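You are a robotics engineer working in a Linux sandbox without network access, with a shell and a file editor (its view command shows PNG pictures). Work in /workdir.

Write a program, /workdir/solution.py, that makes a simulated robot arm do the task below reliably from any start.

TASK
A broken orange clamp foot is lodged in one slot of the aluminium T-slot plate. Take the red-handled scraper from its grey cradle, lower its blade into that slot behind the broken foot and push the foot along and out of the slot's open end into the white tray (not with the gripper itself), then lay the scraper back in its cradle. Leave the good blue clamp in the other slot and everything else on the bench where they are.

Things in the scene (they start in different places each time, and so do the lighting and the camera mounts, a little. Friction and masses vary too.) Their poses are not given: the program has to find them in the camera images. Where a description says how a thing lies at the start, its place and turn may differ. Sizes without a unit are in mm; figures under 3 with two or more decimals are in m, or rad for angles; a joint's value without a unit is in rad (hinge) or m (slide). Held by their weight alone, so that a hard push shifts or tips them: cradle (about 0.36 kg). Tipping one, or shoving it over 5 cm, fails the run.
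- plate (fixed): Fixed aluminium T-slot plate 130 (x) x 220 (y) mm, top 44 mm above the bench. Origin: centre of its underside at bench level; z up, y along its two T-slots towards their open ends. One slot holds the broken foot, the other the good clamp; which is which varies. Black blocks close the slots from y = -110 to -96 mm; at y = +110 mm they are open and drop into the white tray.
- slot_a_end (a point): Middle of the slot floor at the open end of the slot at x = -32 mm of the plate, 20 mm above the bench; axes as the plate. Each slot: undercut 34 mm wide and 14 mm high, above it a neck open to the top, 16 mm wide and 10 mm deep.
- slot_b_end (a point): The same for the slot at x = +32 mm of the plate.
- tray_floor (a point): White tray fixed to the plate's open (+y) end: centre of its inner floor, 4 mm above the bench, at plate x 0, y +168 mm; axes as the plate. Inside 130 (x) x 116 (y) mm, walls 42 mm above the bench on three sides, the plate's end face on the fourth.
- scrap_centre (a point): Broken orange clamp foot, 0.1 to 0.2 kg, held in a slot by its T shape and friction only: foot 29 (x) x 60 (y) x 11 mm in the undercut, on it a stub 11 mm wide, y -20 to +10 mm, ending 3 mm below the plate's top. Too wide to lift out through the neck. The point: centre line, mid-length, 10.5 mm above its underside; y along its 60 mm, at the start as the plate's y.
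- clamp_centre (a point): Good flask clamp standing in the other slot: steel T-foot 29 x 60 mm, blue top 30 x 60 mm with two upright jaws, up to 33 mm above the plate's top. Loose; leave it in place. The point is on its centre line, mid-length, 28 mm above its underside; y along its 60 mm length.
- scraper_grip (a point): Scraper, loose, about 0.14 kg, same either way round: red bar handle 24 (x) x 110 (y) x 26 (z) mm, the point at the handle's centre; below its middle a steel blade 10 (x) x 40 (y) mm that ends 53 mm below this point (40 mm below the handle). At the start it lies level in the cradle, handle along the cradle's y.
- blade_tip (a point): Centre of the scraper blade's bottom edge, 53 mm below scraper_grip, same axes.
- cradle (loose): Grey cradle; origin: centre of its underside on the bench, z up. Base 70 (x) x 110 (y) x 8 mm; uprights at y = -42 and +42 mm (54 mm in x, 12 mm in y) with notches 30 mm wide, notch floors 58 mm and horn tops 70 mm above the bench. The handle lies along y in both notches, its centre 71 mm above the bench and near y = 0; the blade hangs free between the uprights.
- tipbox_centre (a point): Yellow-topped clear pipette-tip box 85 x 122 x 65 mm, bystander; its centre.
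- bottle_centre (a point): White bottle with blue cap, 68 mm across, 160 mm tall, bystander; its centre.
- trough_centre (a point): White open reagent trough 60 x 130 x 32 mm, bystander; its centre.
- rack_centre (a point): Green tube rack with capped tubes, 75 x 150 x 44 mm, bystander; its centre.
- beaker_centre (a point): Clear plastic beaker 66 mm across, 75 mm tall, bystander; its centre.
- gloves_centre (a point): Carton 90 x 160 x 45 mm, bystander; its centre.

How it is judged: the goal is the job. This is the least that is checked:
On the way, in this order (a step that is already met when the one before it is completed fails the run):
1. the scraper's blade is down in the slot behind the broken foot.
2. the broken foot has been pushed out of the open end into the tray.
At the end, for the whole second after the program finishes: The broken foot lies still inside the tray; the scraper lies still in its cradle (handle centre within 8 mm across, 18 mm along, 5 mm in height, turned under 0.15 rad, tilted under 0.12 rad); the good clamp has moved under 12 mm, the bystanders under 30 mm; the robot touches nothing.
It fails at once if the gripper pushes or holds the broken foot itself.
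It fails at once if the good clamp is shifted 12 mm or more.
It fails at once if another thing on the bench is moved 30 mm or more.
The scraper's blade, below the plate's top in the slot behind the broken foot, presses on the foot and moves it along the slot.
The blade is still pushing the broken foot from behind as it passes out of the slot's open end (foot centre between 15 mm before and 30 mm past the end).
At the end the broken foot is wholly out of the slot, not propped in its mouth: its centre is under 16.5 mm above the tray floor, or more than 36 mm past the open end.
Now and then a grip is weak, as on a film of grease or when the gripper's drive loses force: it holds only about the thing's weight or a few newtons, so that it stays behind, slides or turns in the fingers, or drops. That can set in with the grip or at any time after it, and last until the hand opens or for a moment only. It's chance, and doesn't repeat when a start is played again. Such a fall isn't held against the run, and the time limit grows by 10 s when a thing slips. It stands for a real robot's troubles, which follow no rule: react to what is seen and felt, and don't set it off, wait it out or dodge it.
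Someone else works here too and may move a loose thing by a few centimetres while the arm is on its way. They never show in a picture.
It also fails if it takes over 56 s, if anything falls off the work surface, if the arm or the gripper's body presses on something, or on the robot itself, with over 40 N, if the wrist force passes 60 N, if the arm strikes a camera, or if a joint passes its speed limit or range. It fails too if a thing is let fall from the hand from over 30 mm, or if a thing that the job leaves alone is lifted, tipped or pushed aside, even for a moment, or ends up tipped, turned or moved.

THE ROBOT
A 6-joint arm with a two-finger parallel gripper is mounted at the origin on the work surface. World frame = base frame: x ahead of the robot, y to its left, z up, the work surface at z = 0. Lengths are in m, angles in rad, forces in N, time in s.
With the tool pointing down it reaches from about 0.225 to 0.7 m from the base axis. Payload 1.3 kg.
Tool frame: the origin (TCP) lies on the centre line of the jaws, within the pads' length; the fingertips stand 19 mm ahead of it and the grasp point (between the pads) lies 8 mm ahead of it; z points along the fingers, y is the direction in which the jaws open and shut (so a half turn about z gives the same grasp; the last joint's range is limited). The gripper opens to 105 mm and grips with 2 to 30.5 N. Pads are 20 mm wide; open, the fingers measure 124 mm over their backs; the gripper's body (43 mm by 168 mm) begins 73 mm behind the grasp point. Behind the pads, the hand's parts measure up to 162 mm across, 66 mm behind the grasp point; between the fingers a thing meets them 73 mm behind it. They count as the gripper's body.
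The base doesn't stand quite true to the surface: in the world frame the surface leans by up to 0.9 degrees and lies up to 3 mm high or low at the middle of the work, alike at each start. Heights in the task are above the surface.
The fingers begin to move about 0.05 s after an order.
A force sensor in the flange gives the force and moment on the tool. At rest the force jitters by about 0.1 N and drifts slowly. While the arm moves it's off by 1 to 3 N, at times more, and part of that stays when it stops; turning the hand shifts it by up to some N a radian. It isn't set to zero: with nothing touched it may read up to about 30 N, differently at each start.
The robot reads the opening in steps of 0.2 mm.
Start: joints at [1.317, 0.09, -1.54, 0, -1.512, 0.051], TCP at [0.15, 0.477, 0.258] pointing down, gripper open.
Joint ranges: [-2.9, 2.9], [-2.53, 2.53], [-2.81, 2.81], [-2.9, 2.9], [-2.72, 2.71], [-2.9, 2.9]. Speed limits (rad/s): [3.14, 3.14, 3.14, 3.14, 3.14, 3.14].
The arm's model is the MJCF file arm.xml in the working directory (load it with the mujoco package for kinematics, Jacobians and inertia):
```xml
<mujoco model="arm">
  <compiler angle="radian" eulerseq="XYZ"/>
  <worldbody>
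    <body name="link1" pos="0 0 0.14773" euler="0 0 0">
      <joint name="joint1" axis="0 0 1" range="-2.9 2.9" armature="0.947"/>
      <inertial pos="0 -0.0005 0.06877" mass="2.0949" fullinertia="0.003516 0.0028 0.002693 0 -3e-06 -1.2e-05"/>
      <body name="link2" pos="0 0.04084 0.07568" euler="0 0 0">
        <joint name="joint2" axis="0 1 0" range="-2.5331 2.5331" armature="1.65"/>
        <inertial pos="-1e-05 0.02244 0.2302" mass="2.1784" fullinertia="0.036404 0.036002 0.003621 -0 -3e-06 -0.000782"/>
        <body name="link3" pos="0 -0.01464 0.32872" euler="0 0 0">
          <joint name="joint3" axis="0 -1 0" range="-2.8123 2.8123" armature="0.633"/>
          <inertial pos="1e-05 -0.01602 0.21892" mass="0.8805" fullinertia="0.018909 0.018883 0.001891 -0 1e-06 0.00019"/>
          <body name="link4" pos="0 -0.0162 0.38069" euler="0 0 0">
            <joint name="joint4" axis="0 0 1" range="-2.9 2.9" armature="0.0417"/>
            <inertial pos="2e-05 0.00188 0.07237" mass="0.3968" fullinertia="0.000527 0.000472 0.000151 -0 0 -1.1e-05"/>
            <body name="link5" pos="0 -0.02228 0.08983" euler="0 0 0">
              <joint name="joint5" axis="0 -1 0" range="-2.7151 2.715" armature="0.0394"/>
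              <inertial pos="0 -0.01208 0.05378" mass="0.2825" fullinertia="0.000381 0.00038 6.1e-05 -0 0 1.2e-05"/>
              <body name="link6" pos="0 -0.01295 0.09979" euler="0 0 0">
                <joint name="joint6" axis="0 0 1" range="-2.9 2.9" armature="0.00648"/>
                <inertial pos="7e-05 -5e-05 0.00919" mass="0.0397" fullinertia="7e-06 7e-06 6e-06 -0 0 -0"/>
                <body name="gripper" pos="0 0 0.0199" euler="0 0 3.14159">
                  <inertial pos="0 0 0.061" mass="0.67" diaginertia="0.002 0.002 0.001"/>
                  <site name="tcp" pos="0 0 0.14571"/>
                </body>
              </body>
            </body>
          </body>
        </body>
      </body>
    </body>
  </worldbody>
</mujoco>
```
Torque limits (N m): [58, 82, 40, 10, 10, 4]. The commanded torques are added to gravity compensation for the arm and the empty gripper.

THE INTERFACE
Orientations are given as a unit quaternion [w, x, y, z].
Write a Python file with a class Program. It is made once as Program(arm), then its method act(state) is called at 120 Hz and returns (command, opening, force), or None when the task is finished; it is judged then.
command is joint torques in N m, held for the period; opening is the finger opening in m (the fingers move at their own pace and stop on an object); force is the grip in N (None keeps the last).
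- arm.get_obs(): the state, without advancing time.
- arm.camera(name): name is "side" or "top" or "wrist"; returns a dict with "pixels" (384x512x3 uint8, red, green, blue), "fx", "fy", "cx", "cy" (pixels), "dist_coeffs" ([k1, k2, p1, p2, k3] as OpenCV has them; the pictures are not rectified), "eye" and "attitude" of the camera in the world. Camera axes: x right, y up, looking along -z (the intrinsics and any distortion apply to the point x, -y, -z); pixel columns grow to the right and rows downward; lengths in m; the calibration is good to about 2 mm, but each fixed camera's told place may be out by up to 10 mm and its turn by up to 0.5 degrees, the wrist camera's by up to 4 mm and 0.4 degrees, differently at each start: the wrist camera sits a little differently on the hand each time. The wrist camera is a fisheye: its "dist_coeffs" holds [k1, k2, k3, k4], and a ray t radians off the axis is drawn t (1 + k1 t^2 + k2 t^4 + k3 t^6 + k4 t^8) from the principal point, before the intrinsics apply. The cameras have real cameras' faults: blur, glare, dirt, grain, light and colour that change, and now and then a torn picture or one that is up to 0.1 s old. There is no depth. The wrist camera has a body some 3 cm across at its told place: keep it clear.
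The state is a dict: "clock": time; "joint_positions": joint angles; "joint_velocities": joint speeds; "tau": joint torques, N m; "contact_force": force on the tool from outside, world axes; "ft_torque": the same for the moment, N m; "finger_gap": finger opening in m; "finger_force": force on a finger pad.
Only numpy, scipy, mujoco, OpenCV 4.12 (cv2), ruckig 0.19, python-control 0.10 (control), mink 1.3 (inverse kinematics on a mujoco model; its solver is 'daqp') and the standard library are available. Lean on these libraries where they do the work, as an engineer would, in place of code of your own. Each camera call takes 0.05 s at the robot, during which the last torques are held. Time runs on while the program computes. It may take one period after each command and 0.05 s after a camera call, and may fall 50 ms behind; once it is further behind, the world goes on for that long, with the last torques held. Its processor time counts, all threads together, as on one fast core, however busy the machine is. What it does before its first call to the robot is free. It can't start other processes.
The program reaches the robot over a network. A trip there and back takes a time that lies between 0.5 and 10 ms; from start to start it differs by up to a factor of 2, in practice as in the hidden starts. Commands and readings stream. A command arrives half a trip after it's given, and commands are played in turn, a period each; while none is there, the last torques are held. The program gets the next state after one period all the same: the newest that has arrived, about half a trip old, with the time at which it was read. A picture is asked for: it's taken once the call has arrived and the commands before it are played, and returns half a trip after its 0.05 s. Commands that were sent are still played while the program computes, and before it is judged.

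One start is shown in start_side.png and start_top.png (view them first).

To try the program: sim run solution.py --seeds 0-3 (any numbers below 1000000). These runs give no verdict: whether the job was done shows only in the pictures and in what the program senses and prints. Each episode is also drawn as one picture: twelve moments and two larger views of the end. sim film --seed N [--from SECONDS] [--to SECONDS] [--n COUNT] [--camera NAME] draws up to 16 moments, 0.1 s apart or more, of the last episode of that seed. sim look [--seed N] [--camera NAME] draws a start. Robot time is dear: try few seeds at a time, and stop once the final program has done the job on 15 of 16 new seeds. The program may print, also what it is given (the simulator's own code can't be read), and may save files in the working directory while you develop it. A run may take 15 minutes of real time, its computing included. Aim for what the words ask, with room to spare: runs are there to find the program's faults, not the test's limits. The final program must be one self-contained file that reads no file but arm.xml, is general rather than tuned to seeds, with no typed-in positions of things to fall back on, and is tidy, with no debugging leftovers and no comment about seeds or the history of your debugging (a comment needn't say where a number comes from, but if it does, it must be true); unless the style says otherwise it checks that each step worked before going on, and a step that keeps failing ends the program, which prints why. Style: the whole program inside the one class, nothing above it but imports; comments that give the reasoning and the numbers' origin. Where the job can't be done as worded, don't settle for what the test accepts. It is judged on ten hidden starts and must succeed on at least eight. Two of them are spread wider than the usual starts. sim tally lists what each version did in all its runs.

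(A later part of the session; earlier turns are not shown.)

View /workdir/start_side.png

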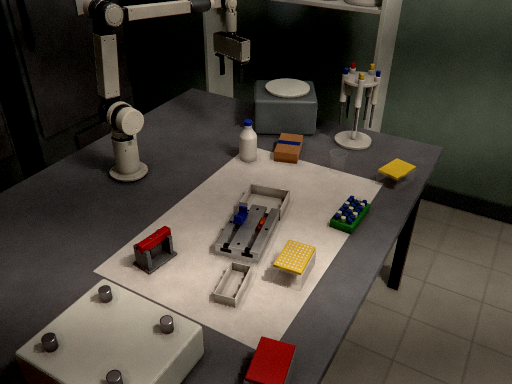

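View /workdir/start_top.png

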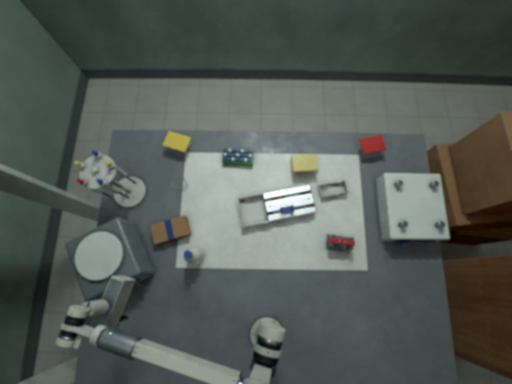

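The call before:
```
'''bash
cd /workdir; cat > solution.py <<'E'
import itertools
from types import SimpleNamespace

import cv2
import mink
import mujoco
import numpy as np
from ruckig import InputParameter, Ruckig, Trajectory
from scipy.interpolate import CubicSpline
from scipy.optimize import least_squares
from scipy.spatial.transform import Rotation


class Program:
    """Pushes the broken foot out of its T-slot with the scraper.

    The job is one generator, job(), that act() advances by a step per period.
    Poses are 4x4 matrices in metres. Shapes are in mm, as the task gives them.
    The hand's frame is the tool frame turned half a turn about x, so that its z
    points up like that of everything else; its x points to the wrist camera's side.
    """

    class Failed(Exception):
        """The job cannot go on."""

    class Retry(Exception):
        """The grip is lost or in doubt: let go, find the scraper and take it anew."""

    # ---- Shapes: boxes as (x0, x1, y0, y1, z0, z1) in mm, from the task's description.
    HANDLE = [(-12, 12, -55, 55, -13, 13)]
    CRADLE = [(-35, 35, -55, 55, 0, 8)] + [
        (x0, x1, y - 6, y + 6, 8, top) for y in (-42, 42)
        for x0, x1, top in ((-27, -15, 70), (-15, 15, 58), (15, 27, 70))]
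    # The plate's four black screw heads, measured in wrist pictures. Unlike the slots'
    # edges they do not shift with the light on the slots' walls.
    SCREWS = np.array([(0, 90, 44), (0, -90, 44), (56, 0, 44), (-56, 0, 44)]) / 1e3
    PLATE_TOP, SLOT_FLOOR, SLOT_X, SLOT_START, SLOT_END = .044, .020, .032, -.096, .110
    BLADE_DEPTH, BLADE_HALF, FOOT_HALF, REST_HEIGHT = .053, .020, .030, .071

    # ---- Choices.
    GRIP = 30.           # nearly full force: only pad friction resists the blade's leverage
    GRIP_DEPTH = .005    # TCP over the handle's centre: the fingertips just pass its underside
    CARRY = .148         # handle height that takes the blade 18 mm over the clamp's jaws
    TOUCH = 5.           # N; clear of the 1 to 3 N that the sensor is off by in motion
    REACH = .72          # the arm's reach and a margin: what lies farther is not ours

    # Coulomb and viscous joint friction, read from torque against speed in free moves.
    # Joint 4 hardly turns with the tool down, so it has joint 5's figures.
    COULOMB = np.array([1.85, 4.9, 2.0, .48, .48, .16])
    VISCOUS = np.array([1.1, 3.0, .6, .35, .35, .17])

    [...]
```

View /workdir/m1.png

```text
[0.0126 0.1361 0.0275 0.1025 0.0696] [ 0.585 -0.015  0.     0.14 ] [ 0.585  -0.0034 -0.0009  0.1427  0.0024  0.0025] [ 1.9309 -1.4383 -2.0482  0.2498 -0.3759  0.8254] 7 8
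[array([0.6315, 0.016 ]), array([0.6771, 0.017 ]), array([0.0014, 0.12  ]), array([0.0006, 0.107 ])] 0.7629924 [ 0.465 -0.325  0.078  2.9    0.     0.   ]
  9.6 s  scraper [ 0.4631 -0.3179  0.0644 -0.2473  0.0013  0.0032] score 0.91 support 1.00 overlap 0.91
   cr [-0.0011  0.0014  0.0767 -0.0023  0.      0.    ] 0.6894409937888198 0.026894450000000125 0.06534642999999996
  9.6 s  scraper [ 0.4624 -0.3181  0.0653 -0.247   0.0013  0.0032] score 0.88 support 1.00 overlap 0.90
   cr [-0.0064 -0.0084  0.0665  0.1776  0.      0.    ] 0.41847826086956524 0.03276177000000002 0.059257031999999876
[0.0204 0.2347 0.0485 0.1597 0.0845] [ 0.535   0.165   0.     -0.1316] [ 0.531   0.1635 -0.0006 -0.1337  0.0033 -0.0015] [ 2.3607 -0.1914 -0.8973  0.2926  3.5833  0.9884] 8 8
[array([0.0139, 0.116 ]), array([0.   , 0.116]), array([0.4166, 0.018 ]), array([0.537, 0.02 ])] 0.82982504 [ 0.455 -0.425  0.078  0.5    0.     0.   ]
  9.6 s  scraper [ 0.4525 -0.422   0.0656  0.5076  0.0017 -0.0032] score 0.95 support 1.00 overlap 0.89
   cr [0.0008 0.0025 0.0733 0.0036 0.     0.    ] 0.7073170731707317 0.05238669799999984 0.10989285700000018
  9.6 s  scraper [ 0.4514 -0.4209  0.0655 -2.6448 -0.0018  0.0031] score 0.93 support 0.99 overlap 0.90
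   cr [-0.0063 -0.0118  0.0649  0.0224  0.      0.    ] 0.4734042553191489 0.05090064999999999 0.12394292400000007
[0.0152 0.1439 0.0313 0.1149 0.0582] [ 0.47   -0.07    0.     -0.0616] [ 0.4691 -0.0719 -0.0006 -0.0616  0.0033  0.0012] [ 0.3327 -0.4163 -0.9354  0.0164  1.5919  0.0582] 8 8
[array([0.6299, 0.027 ]), array([0.5837, 0.03  ]), array([ 0.   , -0.034]), array([0.   , 0.109])] 0.7015767 [ 0.59  -0.24   0.078  2.7    0.     0.   ]
  9.4 s  scraper [ 0.5858 -0.2445  0.0677 -0.4515  0.0025  0.0024] score 0.79 support 1.00 overlap 0.89
   cr [-0.0009  0.0039  0.0692 -0.0167  0.      0.    ] 0.66875 0.03313228300000004 0.06360296999999981
  9.4 s  scraper [ 0.5853 -0.2453  0.0669  2.6963 -0.0026 -0.0024] score 0.88 support 1.00 overlap 0.89
   cr [ 0.0094 -0.0466  0.0687  0.2187  0.      0.    ] 0.3618421052631579 0.022168950000000187 0.052988203999999595
[0.0119 0.1391 0.0273 0.0953 0.0469] [ 0.565 -0.025  0.     0.14 ] [ 0.5681 -0.0258 -0.0009  0.1388  0.0041  0.0052] [-0.4689 -0.3548 -1.4932 -0.0468 -2.1046 -0.1578] 8 8
[array([0.3224, 0.04  ]), array([0.3214, 0.044 ]), array([0.0003, 0.12  ]), array([0.0004, 0.12  ])] 0.75415826 [ 0.465 -0.255  0.078  3.     0.     0.   ]
  9.5 s  scraper [ 0.4612 -0.2583  0.0666 -0.1858  0.0023  0.0062] score 0.86 support 1.00 overlap 0.93
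   cr [-0.0009 -0.0038  0.0839 -0.0022  0.     -0.    ] 0.66875 0.02301917600000003 0.05538495600000015
  9.5 s  scraper [ 0.4607 -0.2598  0.0657 -0.1844  0.0023  0.0062] score 0.91 support 1.00 overlap 0.94
   cr [-0.002  -0.0056  0.0683  0.0418  0.      0.    ] 0.5561497326203209 0.022675289000000376 0.049511981000000205
[0.0126 0.1528 0.0285 0.1113 0.051 ] [ 0.57    0.005   0.     -0.2016] [ 0.5749  0.0033 -0.0012 -0.2344  0.0025 -0.0015] [-0.2488 -2.5737 -3.9653 -0.1509  1.7205 -0.4923] 8 8
[array([0.3353, 0.042 ]), array([0.7668, 0.042 ]), array([ 0.   , -0.059]), array([0.   , 0.071])] 0.5922332 [ 0.565 -0.335  0.078  0.2    0.     0.   ]
  9.7 s  scraper [ 0.5632 -0.3365  0.0657 -2.9658 -0.0017  0.0024] score 0.95 support 1.00 overlap 0.91
   cr [ 0.001  -0.0053  0.0707  0.0086  0.      0.    ] 0.75 0.0234881110000007 0.05670305999999936
  9.7 s  scraper [ 0.5634 -0.3392  0.0628 -2.9692 -0.0017  0.0024] score 0.96 support 1.00 overlap 0.91
   cr [ 0.0016 -0.0012  0.0667  0.0082  0.      0.    ] 0.6388888888888888 0.040703716000000334 0.05821805999999974
[0.0191 0.1521 0.0382 0.1088 0.0863] [ 0.575   0.035   0.     -0.1316] [ 0.5763  0.0301 -0.0013 -0.1735  0.0078 -0.0016] [ 3.6987 -2.0806 -4.139   0.5265 -0.0388  1.889 ] 8 8
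[array([ 0.   , -0.055]), array([ 0.   , -0.058]), array([0.7532, 0.043 ]), array([0.7679, 0.042 ])] 0.6956486 [ 0.455 -0.26   0.078  2.8    0.     0.   ]
  9.6 s  scraper [ 0.4535 -0.2623  0.063  -0.3547  0.008  -0.0002] score 0.97 support 1.00 overlap 0.90
   cr [-0.0009 -0.0069  0.0725 -0.0017  0.      0.    ] 0.7080745341614907 0.032165636999999414 0.07475507500000056
  9.6 s  scraper [ 0.4533 -0.2627  0.0652 -0.3532  0.008  -0.0002] score 0.97 support 1.00 overlap 0.92
   cr [-0.002  -0.0067  0.0707  0.0534  0.      0.    ] 0.5294117647058824 0.030529549999999794 0.07393509600000048
```

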